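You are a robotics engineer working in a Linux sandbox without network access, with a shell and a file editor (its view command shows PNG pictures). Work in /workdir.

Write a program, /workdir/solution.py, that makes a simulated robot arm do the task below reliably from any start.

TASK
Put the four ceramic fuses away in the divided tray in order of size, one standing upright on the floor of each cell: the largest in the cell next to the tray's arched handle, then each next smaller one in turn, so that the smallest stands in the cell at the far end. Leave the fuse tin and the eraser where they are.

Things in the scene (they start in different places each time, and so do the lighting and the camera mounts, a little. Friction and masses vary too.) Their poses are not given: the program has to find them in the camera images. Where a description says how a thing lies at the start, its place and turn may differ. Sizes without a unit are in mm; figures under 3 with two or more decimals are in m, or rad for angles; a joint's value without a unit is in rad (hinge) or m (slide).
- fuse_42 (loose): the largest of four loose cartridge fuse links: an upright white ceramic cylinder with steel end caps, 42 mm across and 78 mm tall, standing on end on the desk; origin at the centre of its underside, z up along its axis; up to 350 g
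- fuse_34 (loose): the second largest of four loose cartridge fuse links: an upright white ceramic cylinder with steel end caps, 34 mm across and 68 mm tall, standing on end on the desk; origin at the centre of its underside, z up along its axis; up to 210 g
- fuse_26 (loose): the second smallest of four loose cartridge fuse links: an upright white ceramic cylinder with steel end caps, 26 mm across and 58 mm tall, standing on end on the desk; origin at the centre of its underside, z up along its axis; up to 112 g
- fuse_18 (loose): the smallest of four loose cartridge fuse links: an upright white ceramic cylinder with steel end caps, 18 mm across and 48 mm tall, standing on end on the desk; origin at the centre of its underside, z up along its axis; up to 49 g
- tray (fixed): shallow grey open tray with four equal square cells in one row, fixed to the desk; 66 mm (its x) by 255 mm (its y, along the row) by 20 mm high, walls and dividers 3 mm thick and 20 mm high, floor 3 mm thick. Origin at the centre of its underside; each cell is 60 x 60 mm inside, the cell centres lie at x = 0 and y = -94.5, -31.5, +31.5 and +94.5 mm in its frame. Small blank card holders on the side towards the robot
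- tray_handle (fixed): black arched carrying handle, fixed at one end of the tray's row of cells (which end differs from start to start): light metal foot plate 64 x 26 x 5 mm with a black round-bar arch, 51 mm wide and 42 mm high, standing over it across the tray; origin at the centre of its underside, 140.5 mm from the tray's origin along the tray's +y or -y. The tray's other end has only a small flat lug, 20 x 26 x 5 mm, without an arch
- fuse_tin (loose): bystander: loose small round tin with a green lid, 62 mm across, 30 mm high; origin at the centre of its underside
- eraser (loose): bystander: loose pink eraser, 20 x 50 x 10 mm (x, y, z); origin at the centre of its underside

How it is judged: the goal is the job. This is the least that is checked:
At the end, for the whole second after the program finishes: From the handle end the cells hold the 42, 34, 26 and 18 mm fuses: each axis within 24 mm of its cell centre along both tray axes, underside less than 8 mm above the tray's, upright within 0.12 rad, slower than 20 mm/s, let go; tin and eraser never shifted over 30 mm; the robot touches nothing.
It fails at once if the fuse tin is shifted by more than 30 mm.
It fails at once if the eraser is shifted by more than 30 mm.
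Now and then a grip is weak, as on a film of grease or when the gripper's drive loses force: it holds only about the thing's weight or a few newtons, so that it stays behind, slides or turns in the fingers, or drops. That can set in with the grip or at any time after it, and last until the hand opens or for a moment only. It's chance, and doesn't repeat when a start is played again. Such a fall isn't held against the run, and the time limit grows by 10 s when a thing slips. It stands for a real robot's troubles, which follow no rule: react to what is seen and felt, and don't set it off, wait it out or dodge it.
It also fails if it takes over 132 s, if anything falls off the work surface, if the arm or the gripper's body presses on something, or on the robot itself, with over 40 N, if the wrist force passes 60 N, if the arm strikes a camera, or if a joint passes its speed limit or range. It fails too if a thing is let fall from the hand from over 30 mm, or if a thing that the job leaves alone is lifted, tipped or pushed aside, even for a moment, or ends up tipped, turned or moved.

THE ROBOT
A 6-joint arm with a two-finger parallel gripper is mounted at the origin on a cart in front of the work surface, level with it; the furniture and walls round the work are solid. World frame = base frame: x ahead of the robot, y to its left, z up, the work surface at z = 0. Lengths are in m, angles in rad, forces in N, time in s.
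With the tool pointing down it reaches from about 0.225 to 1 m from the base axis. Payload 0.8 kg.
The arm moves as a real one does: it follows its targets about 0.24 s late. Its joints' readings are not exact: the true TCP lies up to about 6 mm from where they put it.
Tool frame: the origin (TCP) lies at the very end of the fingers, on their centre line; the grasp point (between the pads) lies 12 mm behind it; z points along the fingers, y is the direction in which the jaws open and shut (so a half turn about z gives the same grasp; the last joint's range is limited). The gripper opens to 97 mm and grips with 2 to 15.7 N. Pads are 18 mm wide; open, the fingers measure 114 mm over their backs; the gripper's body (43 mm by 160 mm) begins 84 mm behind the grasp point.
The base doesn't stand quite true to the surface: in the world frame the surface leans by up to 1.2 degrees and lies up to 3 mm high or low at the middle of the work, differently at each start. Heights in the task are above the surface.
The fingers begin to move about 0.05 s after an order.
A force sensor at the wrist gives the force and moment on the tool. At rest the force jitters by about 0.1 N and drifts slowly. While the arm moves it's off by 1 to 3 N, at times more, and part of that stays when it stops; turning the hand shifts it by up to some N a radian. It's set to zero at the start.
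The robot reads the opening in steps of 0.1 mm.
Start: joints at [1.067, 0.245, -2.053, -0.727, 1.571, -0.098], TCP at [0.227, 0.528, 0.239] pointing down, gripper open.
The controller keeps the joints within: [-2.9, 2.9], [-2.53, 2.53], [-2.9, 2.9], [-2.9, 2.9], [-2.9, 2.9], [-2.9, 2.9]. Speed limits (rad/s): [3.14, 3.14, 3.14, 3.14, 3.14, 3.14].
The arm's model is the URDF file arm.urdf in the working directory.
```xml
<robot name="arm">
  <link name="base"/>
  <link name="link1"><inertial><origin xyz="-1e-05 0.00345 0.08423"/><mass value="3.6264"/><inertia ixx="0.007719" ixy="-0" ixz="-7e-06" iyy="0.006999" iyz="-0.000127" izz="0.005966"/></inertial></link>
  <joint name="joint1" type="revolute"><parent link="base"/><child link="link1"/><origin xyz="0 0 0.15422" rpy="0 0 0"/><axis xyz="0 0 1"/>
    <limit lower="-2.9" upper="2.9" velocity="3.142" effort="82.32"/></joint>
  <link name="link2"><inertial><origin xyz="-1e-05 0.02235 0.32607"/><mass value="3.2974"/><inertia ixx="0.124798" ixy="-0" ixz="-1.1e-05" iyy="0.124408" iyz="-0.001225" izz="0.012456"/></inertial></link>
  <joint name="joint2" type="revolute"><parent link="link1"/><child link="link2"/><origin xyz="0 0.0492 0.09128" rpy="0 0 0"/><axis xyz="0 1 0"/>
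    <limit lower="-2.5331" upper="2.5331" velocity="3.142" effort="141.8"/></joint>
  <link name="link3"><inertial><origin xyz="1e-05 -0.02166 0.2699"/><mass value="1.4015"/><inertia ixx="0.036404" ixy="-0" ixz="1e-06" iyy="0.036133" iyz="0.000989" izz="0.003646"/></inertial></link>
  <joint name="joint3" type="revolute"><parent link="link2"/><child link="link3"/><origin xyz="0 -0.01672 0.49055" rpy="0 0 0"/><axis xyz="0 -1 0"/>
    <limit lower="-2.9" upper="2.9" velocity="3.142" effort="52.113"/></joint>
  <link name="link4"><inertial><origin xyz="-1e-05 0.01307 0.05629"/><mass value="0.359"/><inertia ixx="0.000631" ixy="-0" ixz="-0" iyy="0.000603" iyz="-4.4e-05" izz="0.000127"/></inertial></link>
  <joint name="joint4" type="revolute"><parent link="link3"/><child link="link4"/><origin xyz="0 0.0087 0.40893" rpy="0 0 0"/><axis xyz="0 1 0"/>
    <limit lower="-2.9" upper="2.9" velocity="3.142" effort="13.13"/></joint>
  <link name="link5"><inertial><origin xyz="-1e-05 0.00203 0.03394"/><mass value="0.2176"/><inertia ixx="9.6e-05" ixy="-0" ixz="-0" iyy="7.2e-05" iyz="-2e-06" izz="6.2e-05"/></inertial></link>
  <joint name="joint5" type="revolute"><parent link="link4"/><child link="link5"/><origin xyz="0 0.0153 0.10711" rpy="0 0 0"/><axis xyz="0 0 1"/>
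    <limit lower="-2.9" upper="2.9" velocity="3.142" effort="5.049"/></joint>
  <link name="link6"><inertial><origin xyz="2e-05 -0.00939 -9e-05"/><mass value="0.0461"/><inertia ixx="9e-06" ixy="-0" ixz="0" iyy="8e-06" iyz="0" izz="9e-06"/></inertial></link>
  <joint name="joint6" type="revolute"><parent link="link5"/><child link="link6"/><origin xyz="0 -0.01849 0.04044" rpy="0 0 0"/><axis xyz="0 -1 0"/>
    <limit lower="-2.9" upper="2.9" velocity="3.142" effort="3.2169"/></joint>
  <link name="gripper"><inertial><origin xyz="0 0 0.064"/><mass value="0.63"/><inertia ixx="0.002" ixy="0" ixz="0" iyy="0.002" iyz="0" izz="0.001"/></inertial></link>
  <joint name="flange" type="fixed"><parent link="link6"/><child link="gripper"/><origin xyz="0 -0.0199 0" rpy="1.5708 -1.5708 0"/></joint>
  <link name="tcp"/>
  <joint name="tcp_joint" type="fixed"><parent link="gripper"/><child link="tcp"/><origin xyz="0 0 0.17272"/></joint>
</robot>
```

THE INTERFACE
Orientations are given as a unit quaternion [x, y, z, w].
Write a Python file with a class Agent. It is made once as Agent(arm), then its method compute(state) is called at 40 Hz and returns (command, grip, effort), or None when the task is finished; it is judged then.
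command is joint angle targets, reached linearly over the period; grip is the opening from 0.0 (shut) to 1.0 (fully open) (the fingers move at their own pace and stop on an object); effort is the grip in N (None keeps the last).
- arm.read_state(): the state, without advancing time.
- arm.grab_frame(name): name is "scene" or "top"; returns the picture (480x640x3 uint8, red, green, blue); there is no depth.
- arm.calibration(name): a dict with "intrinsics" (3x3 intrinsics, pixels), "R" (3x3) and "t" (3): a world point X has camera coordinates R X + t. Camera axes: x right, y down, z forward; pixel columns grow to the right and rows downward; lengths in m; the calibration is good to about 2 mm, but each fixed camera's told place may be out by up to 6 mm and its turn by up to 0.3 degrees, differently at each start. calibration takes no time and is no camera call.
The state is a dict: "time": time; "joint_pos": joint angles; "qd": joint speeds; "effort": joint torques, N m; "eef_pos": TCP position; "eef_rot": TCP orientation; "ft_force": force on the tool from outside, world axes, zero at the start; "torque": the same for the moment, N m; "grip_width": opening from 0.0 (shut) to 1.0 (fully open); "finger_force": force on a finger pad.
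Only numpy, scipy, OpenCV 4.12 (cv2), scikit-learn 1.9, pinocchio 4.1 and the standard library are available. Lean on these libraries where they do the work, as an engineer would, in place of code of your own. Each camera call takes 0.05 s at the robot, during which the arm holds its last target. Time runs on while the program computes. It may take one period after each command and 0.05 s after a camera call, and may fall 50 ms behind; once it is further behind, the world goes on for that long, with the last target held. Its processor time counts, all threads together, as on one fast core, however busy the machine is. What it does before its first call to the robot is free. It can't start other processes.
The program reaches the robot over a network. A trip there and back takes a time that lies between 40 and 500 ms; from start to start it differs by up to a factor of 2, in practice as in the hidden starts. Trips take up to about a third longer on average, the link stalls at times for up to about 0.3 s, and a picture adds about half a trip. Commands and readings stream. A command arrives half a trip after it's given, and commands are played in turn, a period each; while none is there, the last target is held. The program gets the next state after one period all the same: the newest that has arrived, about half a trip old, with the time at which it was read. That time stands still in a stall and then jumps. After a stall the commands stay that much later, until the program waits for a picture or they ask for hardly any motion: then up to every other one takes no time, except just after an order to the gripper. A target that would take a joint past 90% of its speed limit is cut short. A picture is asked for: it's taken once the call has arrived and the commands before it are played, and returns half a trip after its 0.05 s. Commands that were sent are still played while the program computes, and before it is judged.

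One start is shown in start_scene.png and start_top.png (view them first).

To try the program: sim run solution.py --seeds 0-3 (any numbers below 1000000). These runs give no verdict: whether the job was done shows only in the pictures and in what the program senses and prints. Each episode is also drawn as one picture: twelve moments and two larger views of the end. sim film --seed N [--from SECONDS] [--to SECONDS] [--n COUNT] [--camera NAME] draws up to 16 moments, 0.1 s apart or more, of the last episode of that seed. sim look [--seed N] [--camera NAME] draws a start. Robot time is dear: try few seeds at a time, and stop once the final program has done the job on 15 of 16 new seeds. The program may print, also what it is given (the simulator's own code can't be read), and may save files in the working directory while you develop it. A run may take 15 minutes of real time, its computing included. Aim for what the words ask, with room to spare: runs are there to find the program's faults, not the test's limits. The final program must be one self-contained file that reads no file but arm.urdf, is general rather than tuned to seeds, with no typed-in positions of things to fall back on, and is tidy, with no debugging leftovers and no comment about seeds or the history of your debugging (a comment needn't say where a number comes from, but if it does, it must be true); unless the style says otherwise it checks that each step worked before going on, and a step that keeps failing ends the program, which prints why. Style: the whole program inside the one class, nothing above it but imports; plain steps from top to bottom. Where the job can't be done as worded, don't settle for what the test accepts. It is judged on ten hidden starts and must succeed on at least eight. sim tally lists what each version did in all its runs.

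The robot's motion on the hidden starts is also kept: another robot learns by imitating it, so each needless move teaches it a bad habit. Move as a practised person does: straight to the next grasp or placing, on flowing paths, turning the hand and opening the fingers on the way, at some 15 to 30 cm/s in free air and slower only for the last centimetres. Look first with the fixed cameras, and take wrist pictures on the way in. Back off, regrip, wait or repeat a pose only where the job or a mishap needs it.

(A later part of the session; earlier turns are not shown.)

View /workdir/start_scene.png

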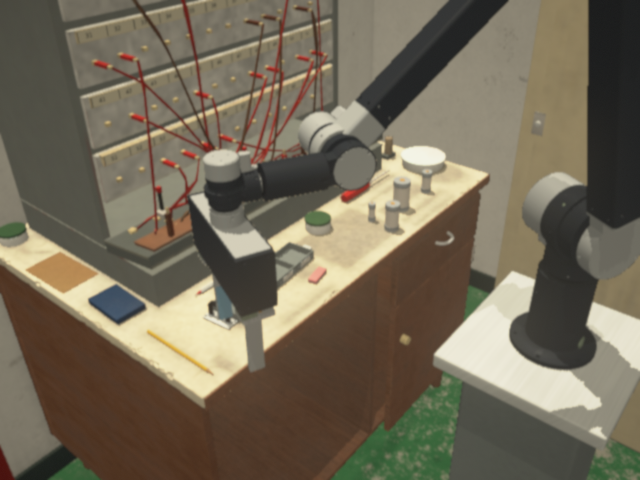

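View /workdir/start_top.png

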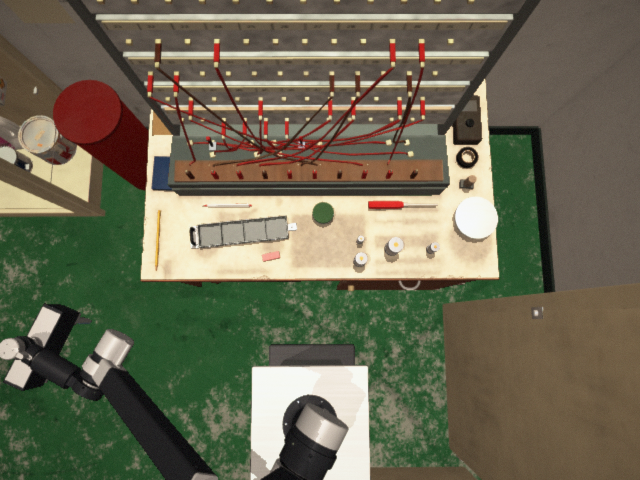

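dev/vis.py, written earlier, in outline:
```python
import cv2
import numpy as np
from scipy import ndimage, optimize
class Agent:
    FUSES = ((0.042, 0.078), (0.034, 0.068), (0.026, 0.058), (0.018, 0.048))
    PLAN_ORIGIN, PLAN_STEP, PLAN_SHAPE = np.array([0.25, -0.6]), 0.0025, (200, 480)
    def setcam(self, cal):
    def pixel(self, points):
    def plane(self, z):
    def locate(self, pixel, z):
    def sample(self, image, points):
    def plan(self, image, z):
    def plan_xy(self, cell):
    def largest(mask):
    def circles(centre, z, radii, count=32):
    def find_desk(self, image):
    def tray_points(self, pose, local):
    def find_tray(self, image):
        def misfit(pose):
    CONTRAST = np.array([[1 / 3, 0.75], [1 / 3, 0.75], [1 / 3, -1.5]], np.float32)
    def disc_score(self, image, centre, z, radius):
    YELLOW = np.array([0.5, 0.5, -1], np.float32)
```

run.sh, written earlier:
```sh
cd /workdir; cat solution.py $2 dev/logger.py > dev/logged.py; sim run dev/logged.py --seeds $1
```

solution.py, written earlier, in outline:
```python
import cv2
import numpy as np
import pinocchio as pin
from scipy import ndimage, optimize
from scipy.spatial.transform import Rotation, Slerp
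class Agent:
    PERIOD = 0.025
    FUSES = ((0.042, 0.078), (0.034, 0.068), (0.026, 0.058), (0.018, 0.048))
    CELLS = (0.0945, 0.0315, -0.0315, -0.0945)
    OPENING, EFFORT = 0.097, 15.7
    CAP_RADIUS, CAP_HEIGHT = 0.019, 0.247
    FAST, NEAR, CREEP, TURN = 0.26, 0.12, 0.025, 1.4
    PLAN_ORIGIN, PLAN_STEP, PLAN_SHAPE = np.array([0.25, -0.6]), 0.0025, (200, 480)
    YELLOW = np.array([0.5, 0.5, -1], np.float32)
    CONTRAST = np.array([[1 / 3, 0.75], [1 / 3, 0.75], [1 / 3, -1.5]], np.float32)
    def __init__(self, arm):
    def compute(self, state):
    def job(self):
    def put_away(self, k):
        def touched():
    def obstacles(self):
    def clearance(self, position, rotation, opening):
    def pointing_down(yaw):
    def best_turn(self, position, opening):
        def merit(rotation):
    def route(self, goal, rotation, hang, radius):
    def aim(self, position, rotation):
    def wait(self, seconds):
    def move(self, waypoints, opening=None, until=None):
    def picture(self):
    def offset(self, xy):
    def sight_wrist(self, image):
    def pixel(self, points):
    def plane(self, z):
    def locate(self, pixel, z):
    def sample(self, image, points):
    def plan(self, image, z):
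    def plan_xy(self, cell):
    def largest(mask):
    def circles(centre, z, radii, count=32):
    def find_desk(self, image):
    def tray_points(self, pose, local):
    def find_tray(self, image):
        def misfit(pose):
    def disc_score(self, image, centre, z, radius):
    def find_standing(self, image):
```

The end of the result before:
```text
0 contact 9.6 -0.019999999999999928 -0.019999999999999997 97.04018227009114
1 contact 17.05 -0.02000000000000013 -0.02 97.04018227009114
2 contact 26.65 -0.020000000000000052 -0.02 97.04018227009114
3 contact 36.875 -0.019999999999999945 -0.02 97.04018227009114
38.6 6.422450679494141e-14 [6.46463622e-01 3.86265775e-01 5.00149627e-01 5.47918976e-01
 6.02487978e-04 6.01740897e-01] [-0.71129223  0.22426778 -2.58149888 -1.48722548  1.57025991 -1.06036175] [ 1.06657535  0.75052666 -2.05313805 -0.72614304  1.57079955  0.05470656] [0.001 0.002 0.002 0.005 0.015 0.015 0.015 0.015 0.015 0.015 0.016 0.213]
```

```bash
cd /workdir; time bash dev/run.sh 0-1; ls pics
```

```text
seed 0: ran (39.49 s, 0.07 s of it while the program computed)
  peaks (forces smoothed over 0.04 s; joint_speed as a share of its limit): {'wrist_N': 33.75, 'joint_speed': 0.2}
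  printed:
    cap [ 0.5   -0.17   0.346] [ 3.6 -0.8  0. ] 20.0 [-2.1  4.6  0.5]
    cap [ 0.499 -0.174  0.289] [ 6.  -4.4  0. ] 15.0 [ 0.2 -0.2  0.3]
    cap [0.491 0.1   0.331] [10.  -1.2  0. ] 17.0 [ 0.6 -0.9  1.9]
    0 contact 10.3917 -0.014668406944847893 -0.019999999999999997 0.48218724109362054
    cap [0.486 0.1   0.273] [ 8.8 -1.2  0. ] 18.0 [-0.3 -0.1 -1. ]
    cap [ 0.449 -0.056  0.282] [ 6.8 -4.4  0. ] 20.0 [ 0.9 -0.2  1.1]
    1 contact 17.3583 0.006702213281672913 -0.0033999538450880974 33.75310687655343
    cap [0.496 0.162 0.284] [ 9.6 -1.2  0. ] 20.0 [-1.   0.  -3.6]
    cap [ 0.502 -0.293  0.274] [ 4.4 -5.2  0. ] 14.0 [ 0.6 -0.3  0.8]
    2 contact 26.325 0.009410325229305877 -0.005057603788897098 25.67647058823529
    cap [0.506 0.225 0.28 ] [ 9.2 -1.2  0. ] 17.0 [-0.3  0.1 -2.8]
    cap [ 0.464 -0.324  0.268] [ 1.2 -5.2  0. ] 19.0 [ 0.5 -0.3  0.8]
    3 contact 36.05 0.010616622479331903 -0.0019355488540380057 17.59983429991715
    cap [0.518 0.288 0.275] [-14.8   3.6   0. ] 14.0 [ 2.6  1.  -3.1]
    saved /workdir/dev/log_21596.pkl
seed 1: ran (41.23 s, 0.11 s of it while the program computed)
  peaks (forces smoothed over 0.04 s; joint_speed as a share of its limit): {'wrist_N': 33.1, 'joint_speed': 0.58}
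  printed:
    cap [ 0.499 -0.112  0.345] [-3.2  6.8  0. ] 15.0 [-3.   5.1  0.4]
    cap [ 0.505 -0.124  0.29 ] [-0.8  1.6  0. ] 16.0 [ 0.9 -0.3  0.9]
    cap [0.49  0.141 0.332] [2.4 1.6 0. ] 18.0 [-0.5 -2.1  2.9]
    0 contact 9.3333 0.0036664996232964667 -0.005409965412158622 41.82974316487159
    cap [0.486 0.146 0.29 ] [1.6 2.4 0. ] 20.0 [-0.7 -0.3 -2.9]
    cap [ 0.477 -0.214  0.282] [-2.   1.2  0. ] 15.0 [ 0.5 -0.3  0.6]
    1 contact 17.8417 0.0031180629267378926 -0.0072257245389802 33.87365368682684
    cap [0.478 0.208 0.28 ] [1.2 4.4 0. ] 21.0 [-1.  -0.3 -3.7]
    cap [ 0.5   -0.383  0.274] [-4.8  1.6  0. ] 20.0 [ 0.4 -0.3  0.7]
    2 contact 27.9333 0.006598243377387118 -0.005747360735813736 25.67647058823529
    cap [0.47  0.269 0.276] [0.4 4.8 0. ] 22.0 [-0.3 -0.2 -3.3]
    cap [ 0.47  -0.294  0.268] [-2.8  2.   0. ] 16.0 [ 0.5 -0.3  0.6]
    3 contact 37.7167 0.0030194183001887517 -0.005877839869981867 17.59983429991715
    cap [0.464 0.332 0.268] [-1.2  5.6  0. ] 20.0 [ 2.1  1.2 -2.2]
    saved /workdir/dev/log_86544.pkl
seed 0 drawn, picture: /workdir/pics/film_8_0.png
seed 1 drawn, picture: /workdir/pics/film_8_1.png
2 run
film_6_0.png
film_6_1.png
film_8_0.png
film_8_1.png

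real	1m2.058s
user	0m0.060s
sys	0m0.015s
```

View /workdir/pics/film_8_0.png

```bash
cd /workdir; python -c "import matplotlib; print(matplotlib.__version__)"; cat > dev/plot.py <<'E'
import pickle,sys,numpy as np,cv2
d=pickle.load(open(sys.argv[1],'rb')); L=d['log']
t=np.array([l[0]['time'] for l in L]); t0,t1=(float(sys.argv[2]),float(sys.argv[3])) if len(sys.argv)>2 else (0,t[-1])
g=lambda k:np.array([l[0][k] for l in L]); C=np.array([l[1] for l in L])
rows=[('z',[g('eef_pos')[:,2],C[:,2]]),('y',[g('eef_pos')[:,1],C[:,1]]),('F',list(g('ft_force').T)),('M',list(g('torque').T)),('w',[g('grip_width')*97,np.array([l[2] for l in L])*1000]),('ff',[g('finger_force')])]
W,H=1800,190; out=[]; m=(t>=t0)&(t<=t1)
for n,ys in rows:
    im=np.full((H,W,3),255,np.uint8); lo=min(y[m].min() for y in ys); hi=max(y[m].max() for y in ys)+1e-9
    for k in range(int(t0),int(t1)+1):
        x=int((k-t0)/(t1-t0)*W); cv2.line(im,(x,0),(x,H),(220,220,220)); cv2.putText(im,str(k),(x,H-2),0,.35,(0,0,0))
    for y,c in zip(ys,[(0,0,255),(0,160,0),(255,0,0)]): cv2.polylines(im,[np.int32(np.c_[(t[m]-t0)/(t1-t0)*W,H-10-(y[m]-lo)/(hi-lo)*(H-20)])],False,c,1,cv2.LINE_AA)
    cv2.putText(im,f'{n} {lo:.3f}..{hi:.3f}',(5,15),0,.5,(0,0,0)); out.append(im)
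cv2.imwrite('dev/p.png',np.vstack(out))
ims=[cv2.resize(p[1][150:330,130:510,::-1],None,fx=1.65,fy=1.65,interpolation=cv2.INTER_CUBIC) for p in d['pics']]
for i,p in zip(ims,d['pics']): cv2.putText(i,'%.1f'%p[0]['time'],(5,20),0,.6,(255,255,0),2)
ims+= [ims[0]*0]*(-len(ims)%3)
cv2.imwrite('dev/q.png',np.vstack([np.hstack(ims[i:i+3]) for i in range(0,len(ims),3)]))
E
python dev/plot.py dev/log_21596.pkl
```

View /workdir/dev/p.png

View /workdir/dev/q.png

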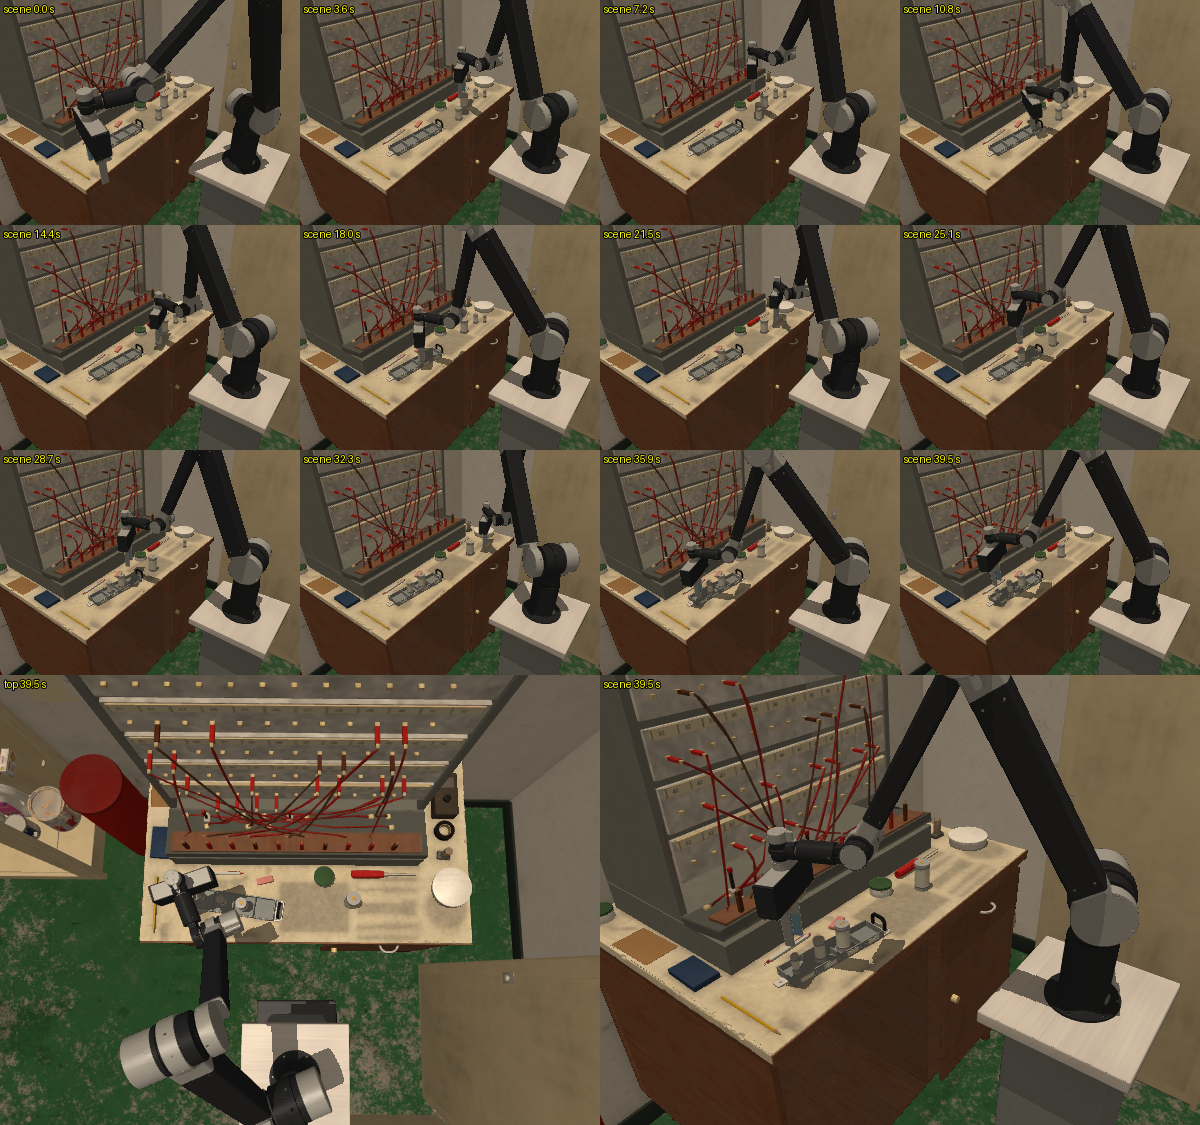

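```text
Traceback (most recent call last):
  File "<string>", line 1, in <module>
    import matplotlib; print(matplotlib.__version__)
    ^^^^^^^^^^^^^^^^^
ModuleNotFoundError: No module named 'matplotlib'
```

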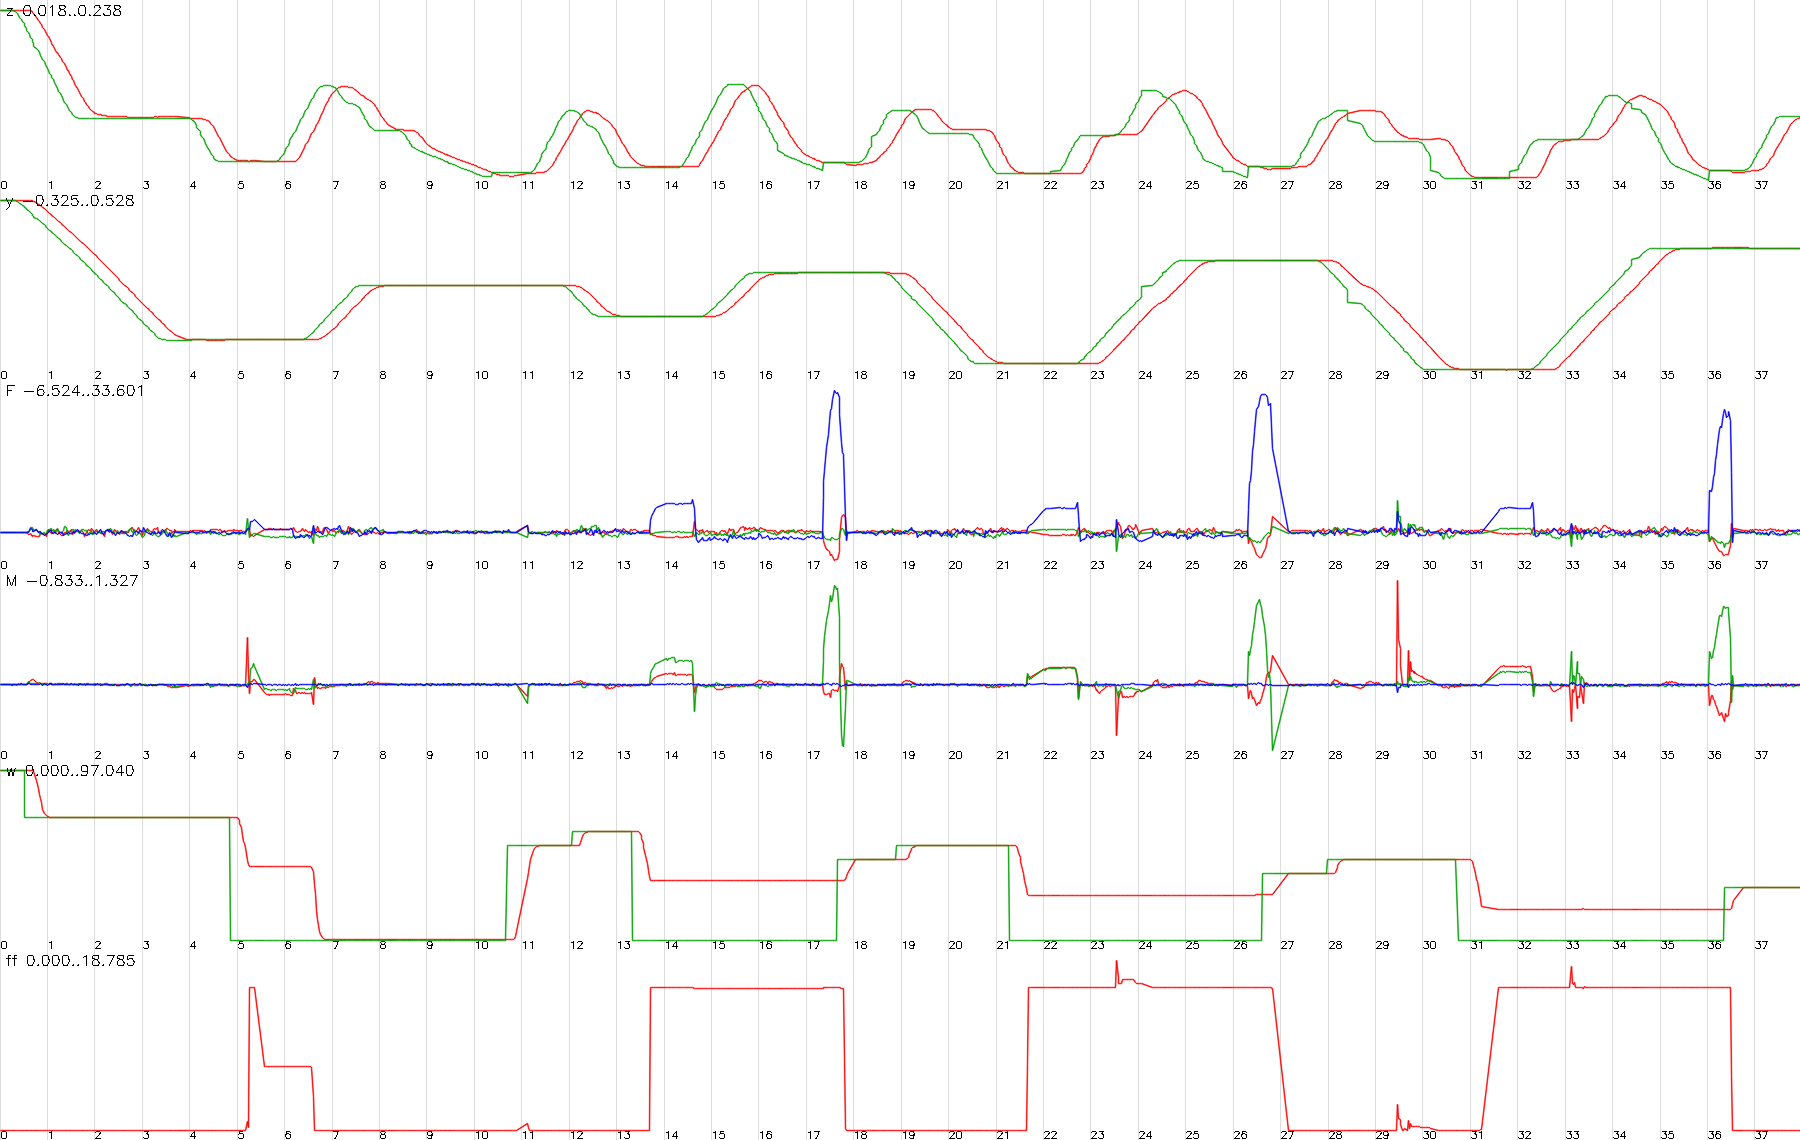

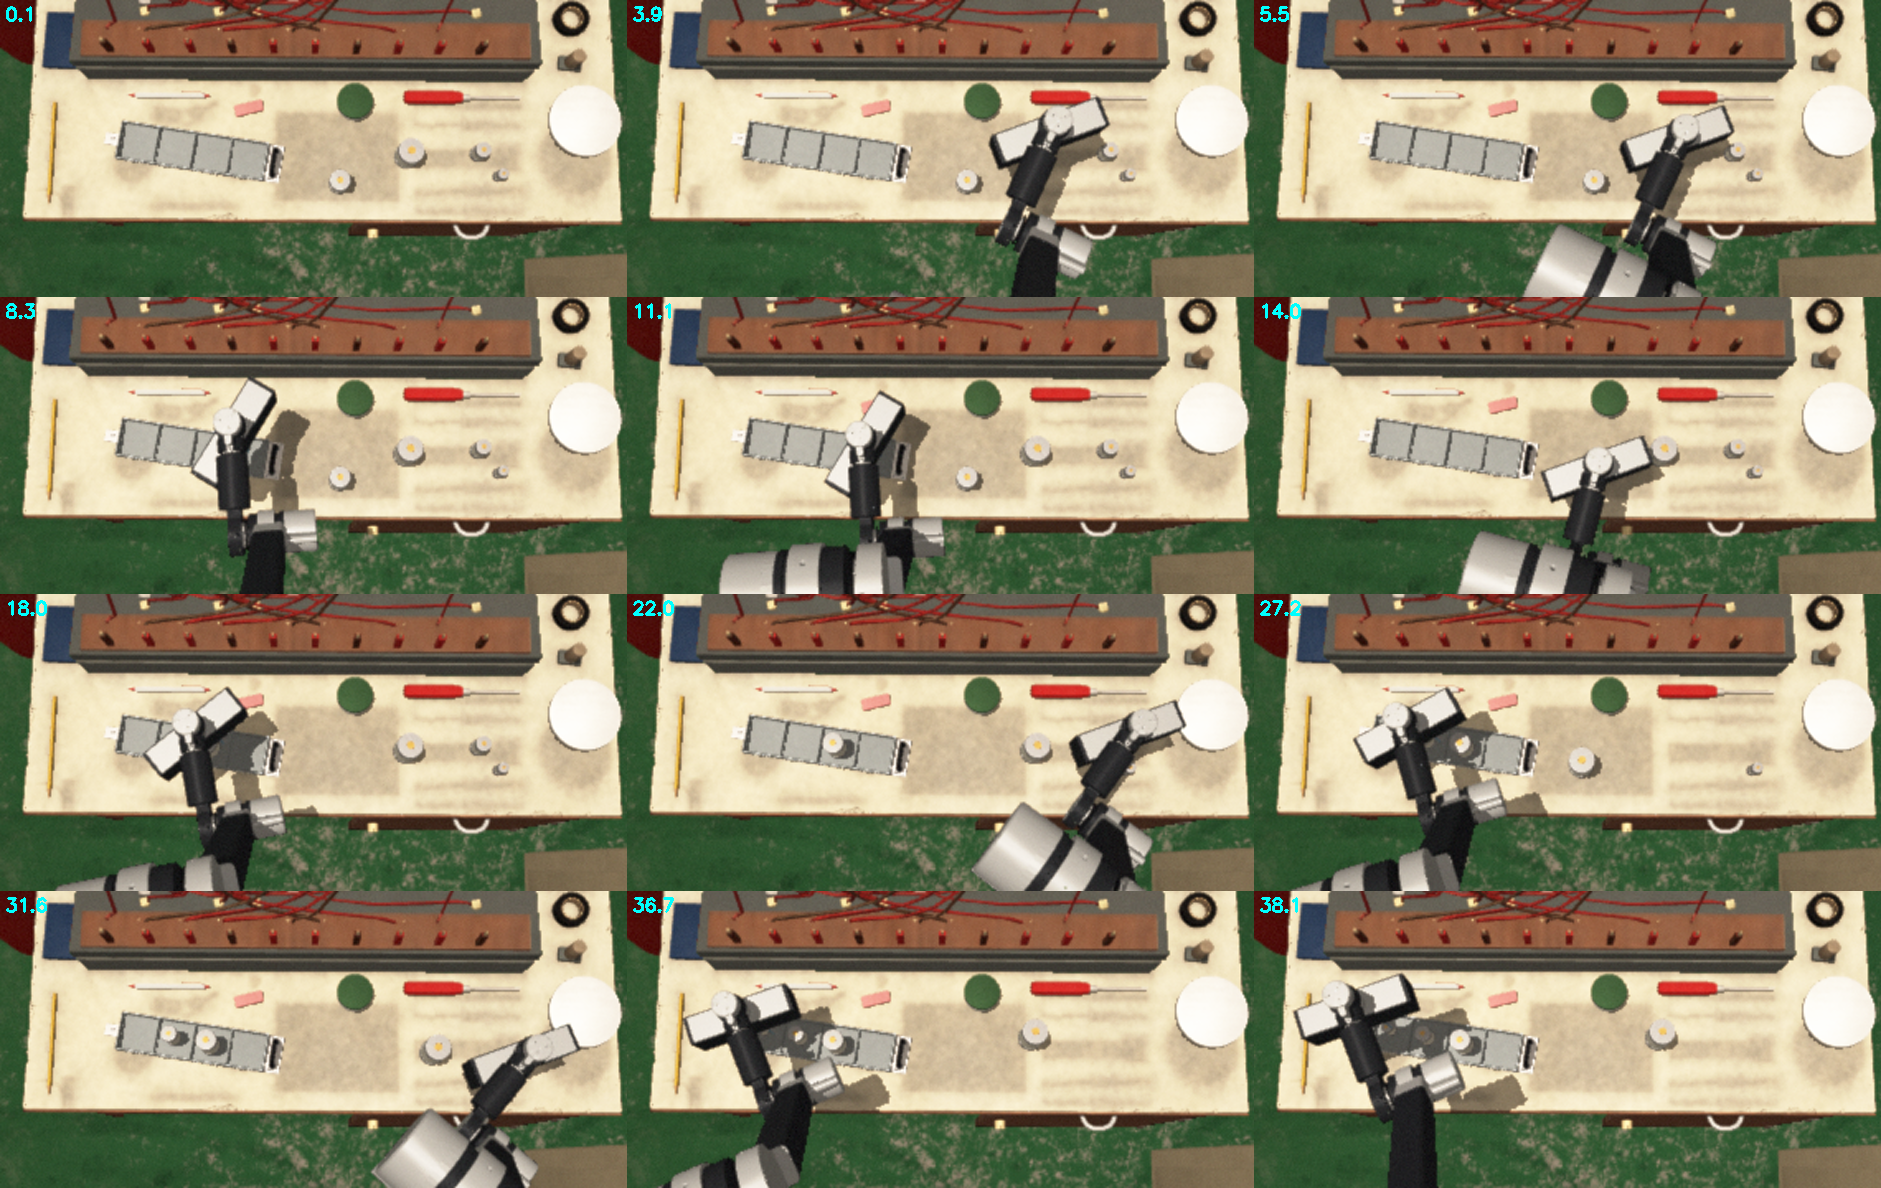

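```bash
cd /workdir; cat > dev/dump.py <<'E'
import pickle,sys,numpy as np
d=pickle.load(open(sys.argv[1],'rb'))
for s,c,o in d['log']:
    if float(sys.argv[2])<s['time']<float(sys.argv[3]): print('%.3f z%.1f cz%.1f'%(s['time'],s['eef_pos'][2]*1e3,c[2]*1e3),s['ft_force'].round(1),s['torque'].round(2),'w%.1f o%.0f ff%.1f'%(s['grip_width']*97,o*1e3,s['finger_force']))
E
python dev/dump.py dev/log_21596.pkl 4.8 6.8; python dev/dump.py dev/log_21596.pkl 17 18
cat > dev/t3.py <<'E'
import sys,pickle,glob; sys.path.insert(0,'.')
from solution import *
a=Agent(None); out=[]
for f in sorted(glob.glob('dev/log_*.pkl')):
    d=pickle.load(open(f,'rb')); cal=d['cal']['top']; a.camera=cal["intrinsics"] @ np.c_[cal["R"], cal["t"]]
    for st,im in d['pics'][1:]:
        cap=st['eef_pos']+[0,0,.247]; g=np.mgrid[40:-40:240j,40:-40:240j]/1000
        out.append(a.sample(im,cap+np.stack([g[0],g[1],0*g[0]],-1))[...,::-1])
out=out[:24]; out+=[out[0]*0]*(-len(out)%8)
cv2.imwrite('dev/z.png',np.vstack([np.hstack(out[i:i+8]) for i in range(0,len(out),8)]))
E
python dev/t3.py
```

View /workdir/dev/z.png

```text
4.817 z52.3 cz42.0 [ 0.4 -0.4 -0.4] [-0.01 -0.02 -0.01] w70.0 o70 ff0.0
4.833 z51.0 cz42.0 [ 0.4 -0.3 -0.5] [-0.01 -0.01 -0.  ] w70.0 o70 ff0.0
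4.867 z48.7 cz42.0 [ 0.5 -0.5 -0.2] [-0.01 -0.   -0.01] w70.0 o0 ff0.0
4.892 z47.4 cz42.0 [ 0.5 -0.3 -0.1] [-0.   -0.01  0.  ] w70.0 o0 ff0.0
4.917 z46.3 cz42.0 [ 0.5 -0.2 -0.1] [-0.01 -0.   -0.  ] w70.0 o0 ff0.0
4.933 z45.7 cz42.0 [ 0.6  0.1 -0.1] [-0.01 -0.02 -0.  ] w70.0 o0 ff0.0
4.958 z44.9 cz42.0 [ 0.4 -0.2 -0.1] [-0.01 -0.01 -0.01] w70.0 o0 ff0.0
4.975 z44.6 cz42.0 [ 0.4 -0.4 -0.3] [-0.01 -0.01 -0.  ] w70.0 o0 ff0.0
5.017 z43.8 cz42.0 [ 0.4 -0.4 -0.1] [-0.01 -0.02  0.  ] w69.8 o0 ff0.0
5.042 z43.6 cz42.0 [ 0.3 -0.4 -0.1] [-0.01 -0.02 -0.  ] w68.4 o0 ff0.0
5.058 z43.4 cz42.0 [ 0.4 -0.3 -0.2] [-0.03 -0.01 -0.01] w66.8 o0 ff0.0
5.083 z43.2 cz42.0 [ 0.4 -0.3 -0.1] [-0.01 -0.01 -0.01] w64.0 o0 ff0.0
5.117 z43.1 cz42.0 [ 0.3 -0.3 -0. ] [-0.02 -0.01 -0.01] w59.7 o0 ff0.0
5.142 z43.0 cz42.0 [ 0.2 -0.3 -0.2] [-0.01 -0.01 -0.01] w56.3 o0 ff0.0
5.150 z42.9 cz42.0 [ 0.2 -0.3 -0.1] [-0.01 -0.01 -0.01] w55.1 o0 ff0.0
5.167 z42.9 cz42.0 [ 0.2 -0.5 -0.1] [-0.01 -0.01  0.  ] w52.7 o0 ff0.0
5.217 z42.7 cz42.0 [0.7 3.3 0.9] [ 0.59  0.   -0.04] w45.4 o0 ff0.9
5.233 z42.6 cz42.0 [0.5 0.6 0.8] [0.14 0.03 0.  ] w42.9 o0 ff0.3
5.258 z42.6 cz42.0 [ 0.6 -1.1  0.7] [-0.11 -0.02 -0.  ] w41.8 o0 ff15.7
5.292 z42.7 cz42.0 [-0.7 -0.7  2.5] [0.03 0.2  0.01] w41.8 o0 ff15.7
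5.317 z42.7 cz42.0 [-0.7 -0.5  2.5] [0.03 0.22 0.  ] w41.8 o0 ff15.7
5.342 z42.7 cz42.0 [-0.9 -0.4  2.9] [0.07 0.26 0.01] w41.8 o0 ff15.7
5.358 z42.7 cz42.0 [-0.8 -0.3  2.9] [0.06 0.23 0.01] w41.8 o0 ff15.7
5.567 z42.2 cz42.0 [ 0.7 -1.1  0.8] [-0.1  -0.06 -0.01] w42.0 o0 ff7.0
5.592 z42.1 cz42.0 [ 0.6 -0.9  0.7] [-0.11 -0.05 -0.  ] w42.0 o0 ff7.0
5.625 z42.1 cz42.0 [ 0.7 -1.   0.7] [-0.13 -0.06 -0.01] w42.0 o0 ff7.0
5.650 z42.1 cz42.0 [ 0.7 -1.   0.7] [-0.13 -0.07 -0.  ] w42.0 o0 ff7.0
5.675 z42.0 cz42.0 [ 0.9 -1.1  0.7] [-0.12 -0.07 -0.01] w42.0 o0 ff7.0
5.683 z42.1 cz42.0 [ 0.8 -1.   0.8] [-0.13 -0.07  0.  ] w42.0 o0 ff7.0
5.708 z42.1 cz42.0 [ 0.8 -1.1  0.7] [-0.13 -0.07 -0.  ] w42.0 o0 ff7.0
5.750 z42.1 cz42.0 [ 0.8 -1.1  0.6] [-0.13 -0.07 -0.01] w42.0 o0 ff7.0
5.775 z42.1 cz42.0 [ 0.8 -1.1  0.8] [-0.13 -0.06 -0.  ] w42.0 o0 ff7.0
5.783 z42.1 cz42.1 [ 0.8 -1.1  0.7] [-0.13 -0.06  0.  ] w42.0 o0 ff7.0
5.825 z42.1 cz42.4 [ 0.8 -1.1  0.7] [-0.13 -0.07 -0.01] w42.0 o0 ff7.0
5.850 z42.1 cz42.9 [ 0.8 -1.1  0.7] [-0.13 -0.07 -0.01] w42.0 o0 ff7.0
5.875 z42.1 cz43.8 [ 0.8 -1.1  0.7] [-0.13 -0.06  0.  ] w42.0 o0 ff7.0
5.900 z42.1 cz45.1 [ 0.8 -1.1  0.7] [-0.12 -0.07 -0.  ] w42.0 o0 ff7.0
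5.917 z42.1 cz46.8 [ 0.8 -1.   0.7] [-0.13 -0.07 -0.  ] w42.0 o0 ff7.0
5.942 z42.1 cz48.9 [ 0.8 -1.1  0.6] [-0.12 -0.07 -0.01] w42.0 o0 ff7.0
5.975 z42.1 cz51.4 [ 0.7 -1.   0.7] [-0.13 -0.07  0.  ] w42.0 o0 ff7.0
5.992 z42.1 cz54.1 [ 0.8 -1.   0.6] [-0.13 -0.07 -0.01] w42.0 o0 ff7.0
6.025 z42.1 cz57.0 [ 0.8 -1.1  0.7] [-0.12 -0.07 -0.  ] w42.0 o0 ff7.0
6.050 z42.1 cz60.0 [ 0.7 -1.1  0.7] [-0.13 -0.07 -0.01] w42.0 o0 ff7.0
6.075 z42.1 cz63.0 [ 0.7 -1.1  0.8] [-0.13 -0.07 -0.01] w42.0 o0 ff7.0
6.100 z42.1 cz66.0 [ 0.8 -1.   0.8] [-0.12 -0.06  0.  ] w42.0 o0 ff7.0
6.108 z42.1 cz69.0 [ 0.7 -1.1  0.8] [-0.13 -0.07 -0.  ] w42.0 o0 ff7.0
6.133 z42.0 cz72.0 [ 0.9 -1.2  0.9] [-0.14 -0.09 -0.01] w42.0 o0 ff7.0
6.167 z41.7 cz75.0 [ 0.8 -1.2  0.7] [-0.14 -0.11 -0.  ] w42.0 o0 ff7.0
6.192 z41.6 cz78.0 [ 1.1 -0.7 -0.7] [-0.06 -0.11 -0.01] w42.0 o0 ff7.0
6.225 z42.2 cz81.0 [ 0.2 -1.  -1.4] [-0.08 -0.04  0.01] w42.0 o0 ff7.0
6.250 z43.3 cz84.0 [ 0.3 -0.9 -1.2] [-0.12 -0.05 -0.02] w42.0 o0 ff7.0
6.267 z44.3 cz87.0 [ 0.1 -1.  -1.3] [-0.11 -0.05 -0.  ] w42.0 o0 ff7.0
6.292 z46.3 cz90.0 [ 0.2 -1.2 -0.9] [-0.11 -0.05 -0.01] w42.0 o0 ff7.0
6.308 z47.8 cz93.0 [ 0.1 -1.1 -1.2] [-0.11 -0.05 -0.  ] w42.0 o0 ff7.0
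6.333 z50.2 cz96.0 [ 0.2 -1.1 -0.5] [-0.11 -0.06 -0.  ] w42.0 o0 ff7.0
6.375 z54.8 cz99.0 [ 0.9 -0.9 -1.1] [-0.11 -0.06 -0.01] w42.0 o0 ff7.0
6.400 z57.7 cz101.9 [ 0.5 -0.8 -1.2] [-0.12 -0.05 -0.  ] w42.0 o0 ff7.0
6.425 z60.7 cz104.9 [ 0.1 -0.9 -1.3] [-0.1  -0.06  0.  ] w42.0 o0 ff7.0
6.450 z63.6 cz107.9 [ 0.6 -0.6 -0.9] [-0.11 -0.06 -0.  ] w42.0 o0 ff7.0
6.475 z66.6 cz110.8 [ 0.3 -0.7 -0.6] [-0.11 -0.06  0.  ] w42.0 o0 ff7.0
6.500 z69.6 cz113.7 [-0. -1. -1.] [-0.11 -0.05 -0.  ] w42.0 o0 ff7.0
6.525 z72.4 cz116.6 [ 0.3 -1.4 -0.8] [-0.11 -0.07 -0.  ] w41.8 o0 ff7.0
6.550 z75.2 cz119.6 [ 0.  -1.3 -0.9] [-0.11 -0.06 -0.  ] w41.7 o0 ff7.0
6.575 z77.9 cz122.5 [ 0.2 -1.  -0.8] [-0.1  -0.06  0.  ] w41.6 o0 ff7.0
6.600 z80.7 cz125.3 [-0.8 -2.6  1.6] [-0.26  0.06  0.  ] w39.1 o0 ff3.7
6.625 z83.7 cz128.2 [0.6 0.9 0. ] [ 0.09 -0.05  0.  ] w31.6 o0 ff0.0
6.642 z85.7 cz130.8 [ 0.8 -0.3 -0.1] [ 0.01 -0.03  0.01] w26.6 o0 ff0.0
6.675 z89.5 cz133.2 [ 0.5 -0.7  0. ] [-0.03 -0.01 -0.01] w16.6 o0 ff0.0
6.692 z91.5 cz135.3 [ 1.3 -0.8  0.2] [-0.05 -0.02 -0.01] w11.9 o0 ff0.0
6.708 z93.5 cz137.0 [ 0.9 -0.7  0.3] [-0.04 -0.    0.01] w8.4 o0 ff0.0
6.733 z96.5 cz138.2 [ 0.  -1.2  0. ] [-0.06 -0.01 -0.  ] w4.9 o0 ff0.0
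6.758 z99.7 cz139.1 [ 0.1 -1.  -0. ] [-0.06  0.    0.01] w2.9 o0 ff0.0
17.008 z50.3 cz38.7 [ 0.4 -0.4 -1.3] [-0.   -0.01 -0.01] w33.8 o0 ff15.7
17.033 z49.4 cz38.1 [ 0.1 -0.2 -0.9] [ 0.   -0.   -0.01] w33.8 o0 ff15.7
17.067 z48.3 cz37.5 [ 0.3 -0.4 -1.3] [-0.   -0.01 -0.  ] w33.8 o0 ff15.7
17.092 z47.6 cz36.9 [ 0.4 -0.1 -1. ] [ 0.   -0.01 -0.01] w33.8 o0 ff15.7
17.108 z47.1 cz36.2 [ 0.3  0.1 -0.8] [-0.01 -0.01 -0.01] w33.8 o0 ff15.7
17.133 z46.3 cz35.6 [ 0.2  0.1 -0.9] [ 0.   -0.01  0.01] w33.8 o0 ff15.7
17.167 z45.4 cz35.0 [ 0.2  0.  -1.1] [-0.01 -0.01  0.  ] w33.8 o0 ff15.7
17.175 z45.2 cz34.4 [ 0.2  0.  -1.2] [-0.   -0.01  0.  ] w33.8 o0 ff15.7
17.192 z44.7 cz33.7 [ 0.3 -0.2 -1.4] [-0. -0.  0.] w33.8 o0 ff15.7
17.225 z43.8 cz33.1 [ 0.3 -0.2 -1.5] [ 0.   -0.01  0.  ] w33.8 o0 ff15.7
17.258 z42.9 cz32.5 [ 0.2 -0.2 -1.3] [-0.01 -0.01  0.  ] w33.8 o0 ff15.7
17.292 z42.0 cz31.9 [ 0.1 -0.1 -1.4] [-0.01  0.   -0.01] w33.8 o0 ff15.7
17.308 z41.5 cz31.2 [-0.  -0.1 -1.4] [-0.   -0.01 -0.  ] w33.8 o0 ff15.7
17.333 z40.9 cz30.6 [ 0.3 -0.1 -1.5] [-0.01 -0.    0.  ] w33.8 o0 ff15.7
17.358 z40.7 cz40.7 [-1.7 -0.9  8.3] [-0.09  0.31 -0.  ] w33.8 o0 ff15.7
17.367 z40.7 cz40.7 [-2.  -0.7 12. ] [-0.09  0.45  0.01] w33.8 o0 ff15.7
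17.392 z40.7 cz40.7 [-2.9 -1.3 14.5] [-0.12  0.61 -0.  ] w33.8 o0 ff15.7
17.433 z40.6 cz40.7 [-3.9 -1.6 19.9] [-0.13  0.82  0.01] w33.8 o0 ff15.7
17.458 z40.6 cz40.7 [-4.4 -1.6 23.2] [-0.12  0.94  0.01] w33.8 o0 ff15.7
17.483 z40.6 cz40.7 [-4.6 -1.7 26.1] [-0.11  1.03  0.  ] w33.8 o0 ff15.7
17.517 z40.5 cz40.7 [-5.3 -1.9 28.7] [-0.16  1.12  0.  ] w33.9 o0 ff15.7
17.533 z40.5 cz40.7 [-5.3 -1.2 29.2] [-0.08  1.05 -0.01] w33.9 o0 ff15.7
17.558 z40.3 cz40.7 [-5.7 -1.2 31.3] [-0.07  1.1   0.01] w33.9 o0 ff15.7
17.592 z40.1 cz40.7 [-6.5 -1.6 33.6] [-0.08  1.26  0.01] w33.9 o0 ff15.7
17.617 z40.1 cz40.7 [-6.5 -1.7 33.1] [-0.08  1.24  0.  ] w33.9 o0 ff15.7
17.633 z40.1 cz40.7 [-6.3 -1.6 32.8] [-0.07  1.21  0.01] w33.9 o0 ff15.7
17.658 z40.1 cz40.7 [-6.4 -1.6 32.9] [-0.08  1.22  0.01] w33.9 o46 ff15.7
17.692 z40.1 cz40.7 [-4.6 -1.2 31.8] [-0.01  0.86 -0.01] w33.9 o46 ff15.7
17.708 z40.1 cz40.7 [-1.6 -0.5 27.7] [ 0.09  0.29 -0.02] w33.9 o46 ff15.7
17.733 z40.2 cz40.7 [ 3.5  0.8 21.2] [ 0.26 -0.63 -0.02] w33.9 o46 ff15.7
17.767 z40.2 cz40.7 [ 4.1  0.8 18.9] [ 0.23 -0.78 -0.02] w33.9 o46 ff15.7
17.792 z40.2 cz40.7 [ 4.2  0.7 18.5] [ 0.21 -0.78 -0.01] w33.9 o46 ff15.7
17.817 z39.7 cz40.7 [ 3.6 -0.7  2.9] [-0.07 -0.29 -0.01] w34.4 o46 ff0.2
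17.842 z38.1 cz40.7 [-0.2  0.5 -1.8] [0.03 0.05 0.  ] w36.3 o46 ff0.0
17.858 z37.8 cz40.7 [-0.2 -0.  -0. ] [-0.02  0.05 -0.01] w38.0 o46 ff0.0
```

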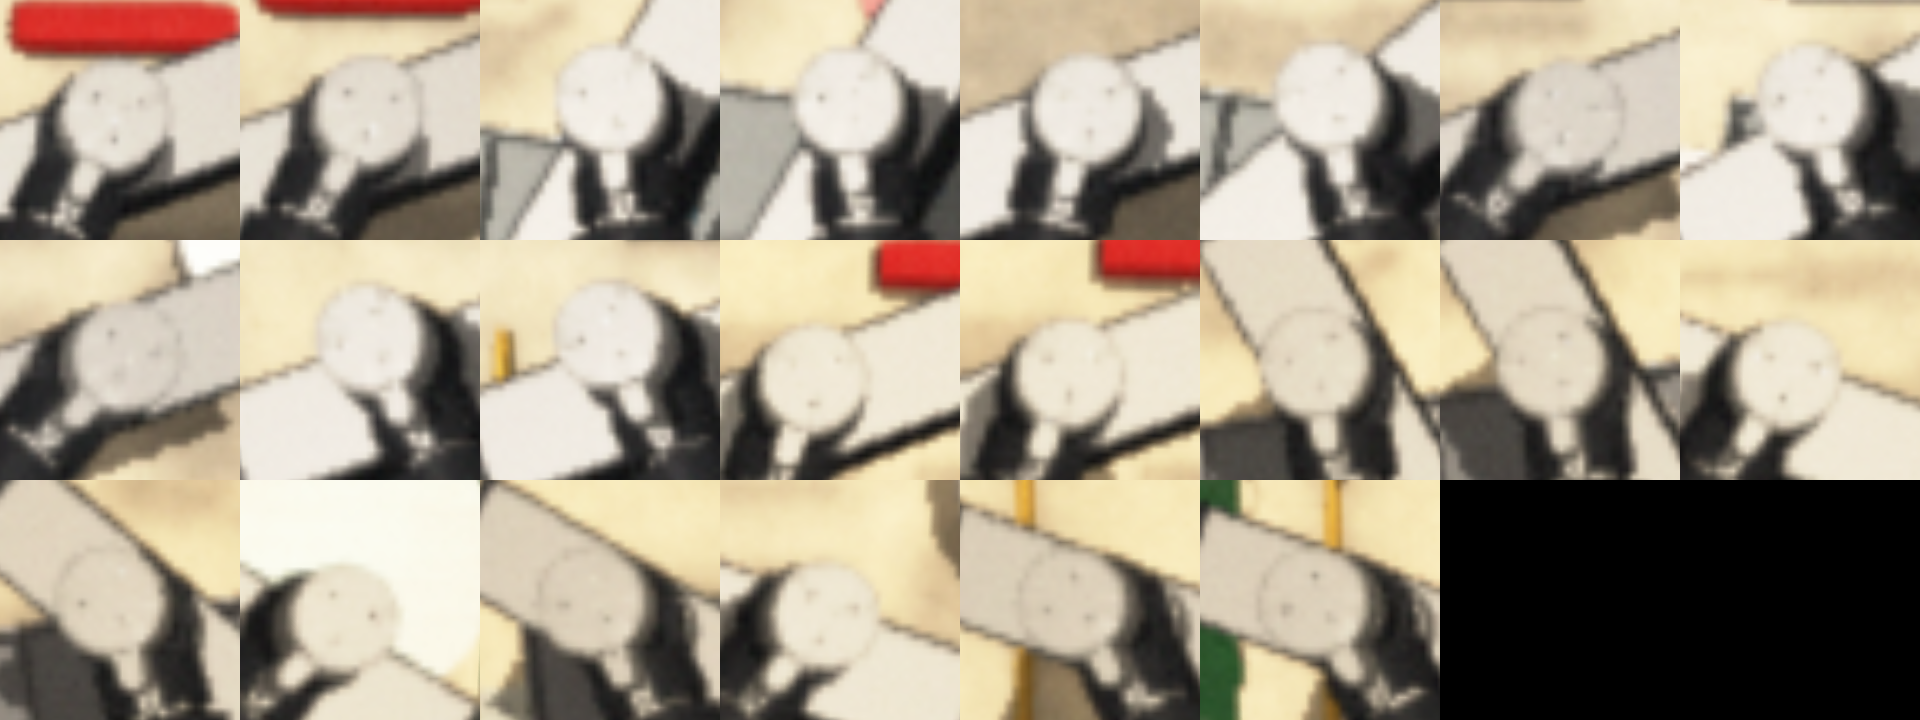

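```bash
cd /workdir; cat > dev/t3.py <<'E'
import sys,pickle,glob; sys.path.insert(0,'.')
from solution import *
a=Agent(None)
for f in sorted(glob.glob('dev/log_*.pkl')):
    d=pickle.load(open(f,'rb')); cal=d['cal']['top']; a.camera=cal["intrinsics"] @ np.c_[cal["R"], cal["t"]]
    for st,image in d['pics'][1:]:
      image=image.astype(np.float32); o=[]
      cap=st['eef_pos']-.247*Rotation.from_quat(st['eef_rot']).as_matrix()[:,2]
      for R in (.017,.018,.019):
        rings = a.circles([0, 0], 0, R + np.array([-0.005, -0.002, 0.0005, 0.002]))
        shift = np.zeros(3); sc=[]
        for step,n in ((0.0015,12), (0.0004,4)):
            shifts = shift + step * np.mgrid[-n:n+1, -n:n+1, 0:1].reshape(3, -1).T
            v = a.sample(image, cap + shifts[:, None, None] + rings)
            level = np.median(v[:,0], axis=1)[:, None,None]
            dist=np.minimum(np.linalg.norm((v-level)@a.CONTRAST,axis=-1),30).mean(axis=2)
            score = dist@[-.5,-1,.5,.5]
            shift = shifts[score.argmax()]
            if n>5: second=score[np.linalg.norm(shifts-shift,axis=1)>.005].max()
        o+=[(shift[:2]*1e3).round(1),score.max().round(1),second.round(1)]
      print(cap.round(2),*o)
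E
python dev/t3.py
cat > dev/t4.py <<'E'
import sys,pickle,time; sys.path.insert(0,'dev')
from vis import *
cal=pickle.load(open('dev/probe_1.pkl','rb'))['top_cal']
a=Agent(); a.setcam(cal)
for s in (7,17,19,34,35,38,51,39,20):
    im=cv2.imread(f'dev/top_{s}.png')[...,::-1].astype(np.float32)
    a.find_desk(im); sp,sc=a.find_standing(im); i,j=optimize.linear_sum_assignment(-sc); sp=np.array(sp); c=sp[j]; sc[:,j]=0; k,m=np.unravel_index(sc.argmax(),sc.shape); print(s,k,sp[m],sc.max(),np.linalg.norm(c-sp[m],axis=1).min(),a.dd[m])
E
python dev/t4.py
```

```text
[ 0.5  -0.17  0.35] [2.2 1.5] 20.2 3.0 [2.6 1.1] 12.4 3.8 [ 3.  -1.1] 6.6 4.1
[ 0.5  -0.17  0.29] [ 3.7 -3. ] 20.1 2.1 [ 4.1 -2.6] 13.3 1.6 [ 3.4 -1.1] 7.6 2.4
[0.49 0.1  0.33] [ 7.5 -2.6] 22.9 0.7 [ 7.5 -2.6] 15.2 -0.5 [ 6.4 -0.7] 7.6 1.9
[0.49 0.1  0.27] [ 6.  -1.9] 21.9 0.3 [ 6.4 -2.6] 12.5 -1.2 [5.6 0. ] 5.8 1.5
[ 0.45 -0.06  0.28] [ 4.9 -2.6] 21.8 0.6 [ 5.6 -2.7] 12.0 1.0 [ 4.5 -0.4] 6.6 1.9
[0.5  0.16 0.28] [ 7.1 -1.9] 21.6 2.8 [ 7.9 -2.6] 11.8 -1.3 [ 9.  -2.6] 6.3 2.0
[ 0.5  -0.29  0.27] [ 2.6 -3. ] 17.3 5.7 [ 2.6 -3.4] 12.6 6.0 [ 2.6 -1.5] 6.0 4.9
[0.51 0.22 0.28] [ 7.1 -3. ] 19.6 2.0 [ 7.5 -2.6] 12.5 0.3 [ 5.6 -1.1] 6.4 1.9
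[ 0.46 -0.32  0.27] [ 1.5 -2.6] 16.9 6.2 [ 1.9 -3. ] 11.6 6.1 [ 1.5 -4.9] 7.8 4.7
[0.52 0.29 0.27] [ 7.9 -2.6] 19.6 1.6 [ 7.9 -2.3] 11.9 3.5 [ 5.6 -1.1] 6.5 3.6
[0.52 0.29 0.35] [ 8.2 -2.2] 19.9 1.9 [ 8.6 -1.9] 12.5 3.2 [ 7.1 -0.4] 6.7 3.9
[ 0.5  -0.11  0.35] [-5.6  9. ] 18.6 6.0 [-4.9  8.3] 10.2 5.9 [-4.5  6.4] 7.2 3.8
[ 0.51 -0.12  0.29] [-3.  3.] 18.4 5.6 [-1.8  2.6] 9.4 5.4 [-2.6  0.8] 7.1 4.3
[0.49 0.14 0.33] [-1.1  1.9] 17.9 7.8 [0.  2.6] 10.5 7.7 [1.5 1.8] 7.8 4.9
[0.49 0.15 0.29] [-1.5  2.6] 16.8 7.1 [-1.5  3.4] 9.3 7.7 [1.1 2.6] 7.5 6.0
[ 0.48 -0.21  0.28] [-3.8  3.4] 18.9 0.4 [-3.   2.6] 12.0 -0.6 [-4.5  1.1] 6.3 0.9
[0.48 0.21 0.28] [-1.1  3. ] 16.6 7.7 [-0.4  3.4] 9.7 6.7 [1.1 3. ] 6.5 5.2
[ 0.5  -0.38  0.27] [-4.1  3.4] 17.6 1.9 [-4.5  3.4] 18.3 0.8 [-4.5  2.6] 11.9 0.3
[0.47 0.27 0.28] [-1.1  2.6] 16.3 6.3 [-0.4  3. ] 9.9 6.7 [0.7 4.1] 8.3 5.3
[ 0.47 -0.29  0.27] [-4.5  3.7] 19.9 1.7 [-4.5  3.8] 13.5 -0.7 [-6.   1.9] 8.4 4.1
[0.46 0.33 0.27] [-0.4  3. ] 17.2 6.6 [-0.8  3.3] 9.4 5.7 [0.3 6.1] 6.4 4.3
[0.46 0.33 0.34] [-0.4  2.2] 17.5 6.3 [-0.4  2.6] 11.3 6.1 [1.1 4.9] 6.8 4.5
7 3 [169.08657785 239.71685153] 33.95247 176.93745484366138 4.220441
17 3 [305.23112912 240.66396364] 37.01024 49.2451897689985 4.156534
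19 2 [290.62191503 261.05531854] 36.70215 56.98068266429096 4.718154
34 2 [188.1170189 249.0098142] 38.17701 147.15783814600798 7.179311
35 3 [290.4594825  226.32755554] 38.00506 54.95163097929327 4.3071747
38 2 [303.54283725 250.70903628] 33.784035 53.83174430992323 4.8375053
51 2 [289.30889079 254.70998253] 37.920975 70.847151871951 6.018242
39 3 [198.90960369 240.10000605] 29.24646 161.05849809251094 7.1304326
20 2 [181.44674864 245.18940271] 28.158487 171.6395236073175 6.48365
```

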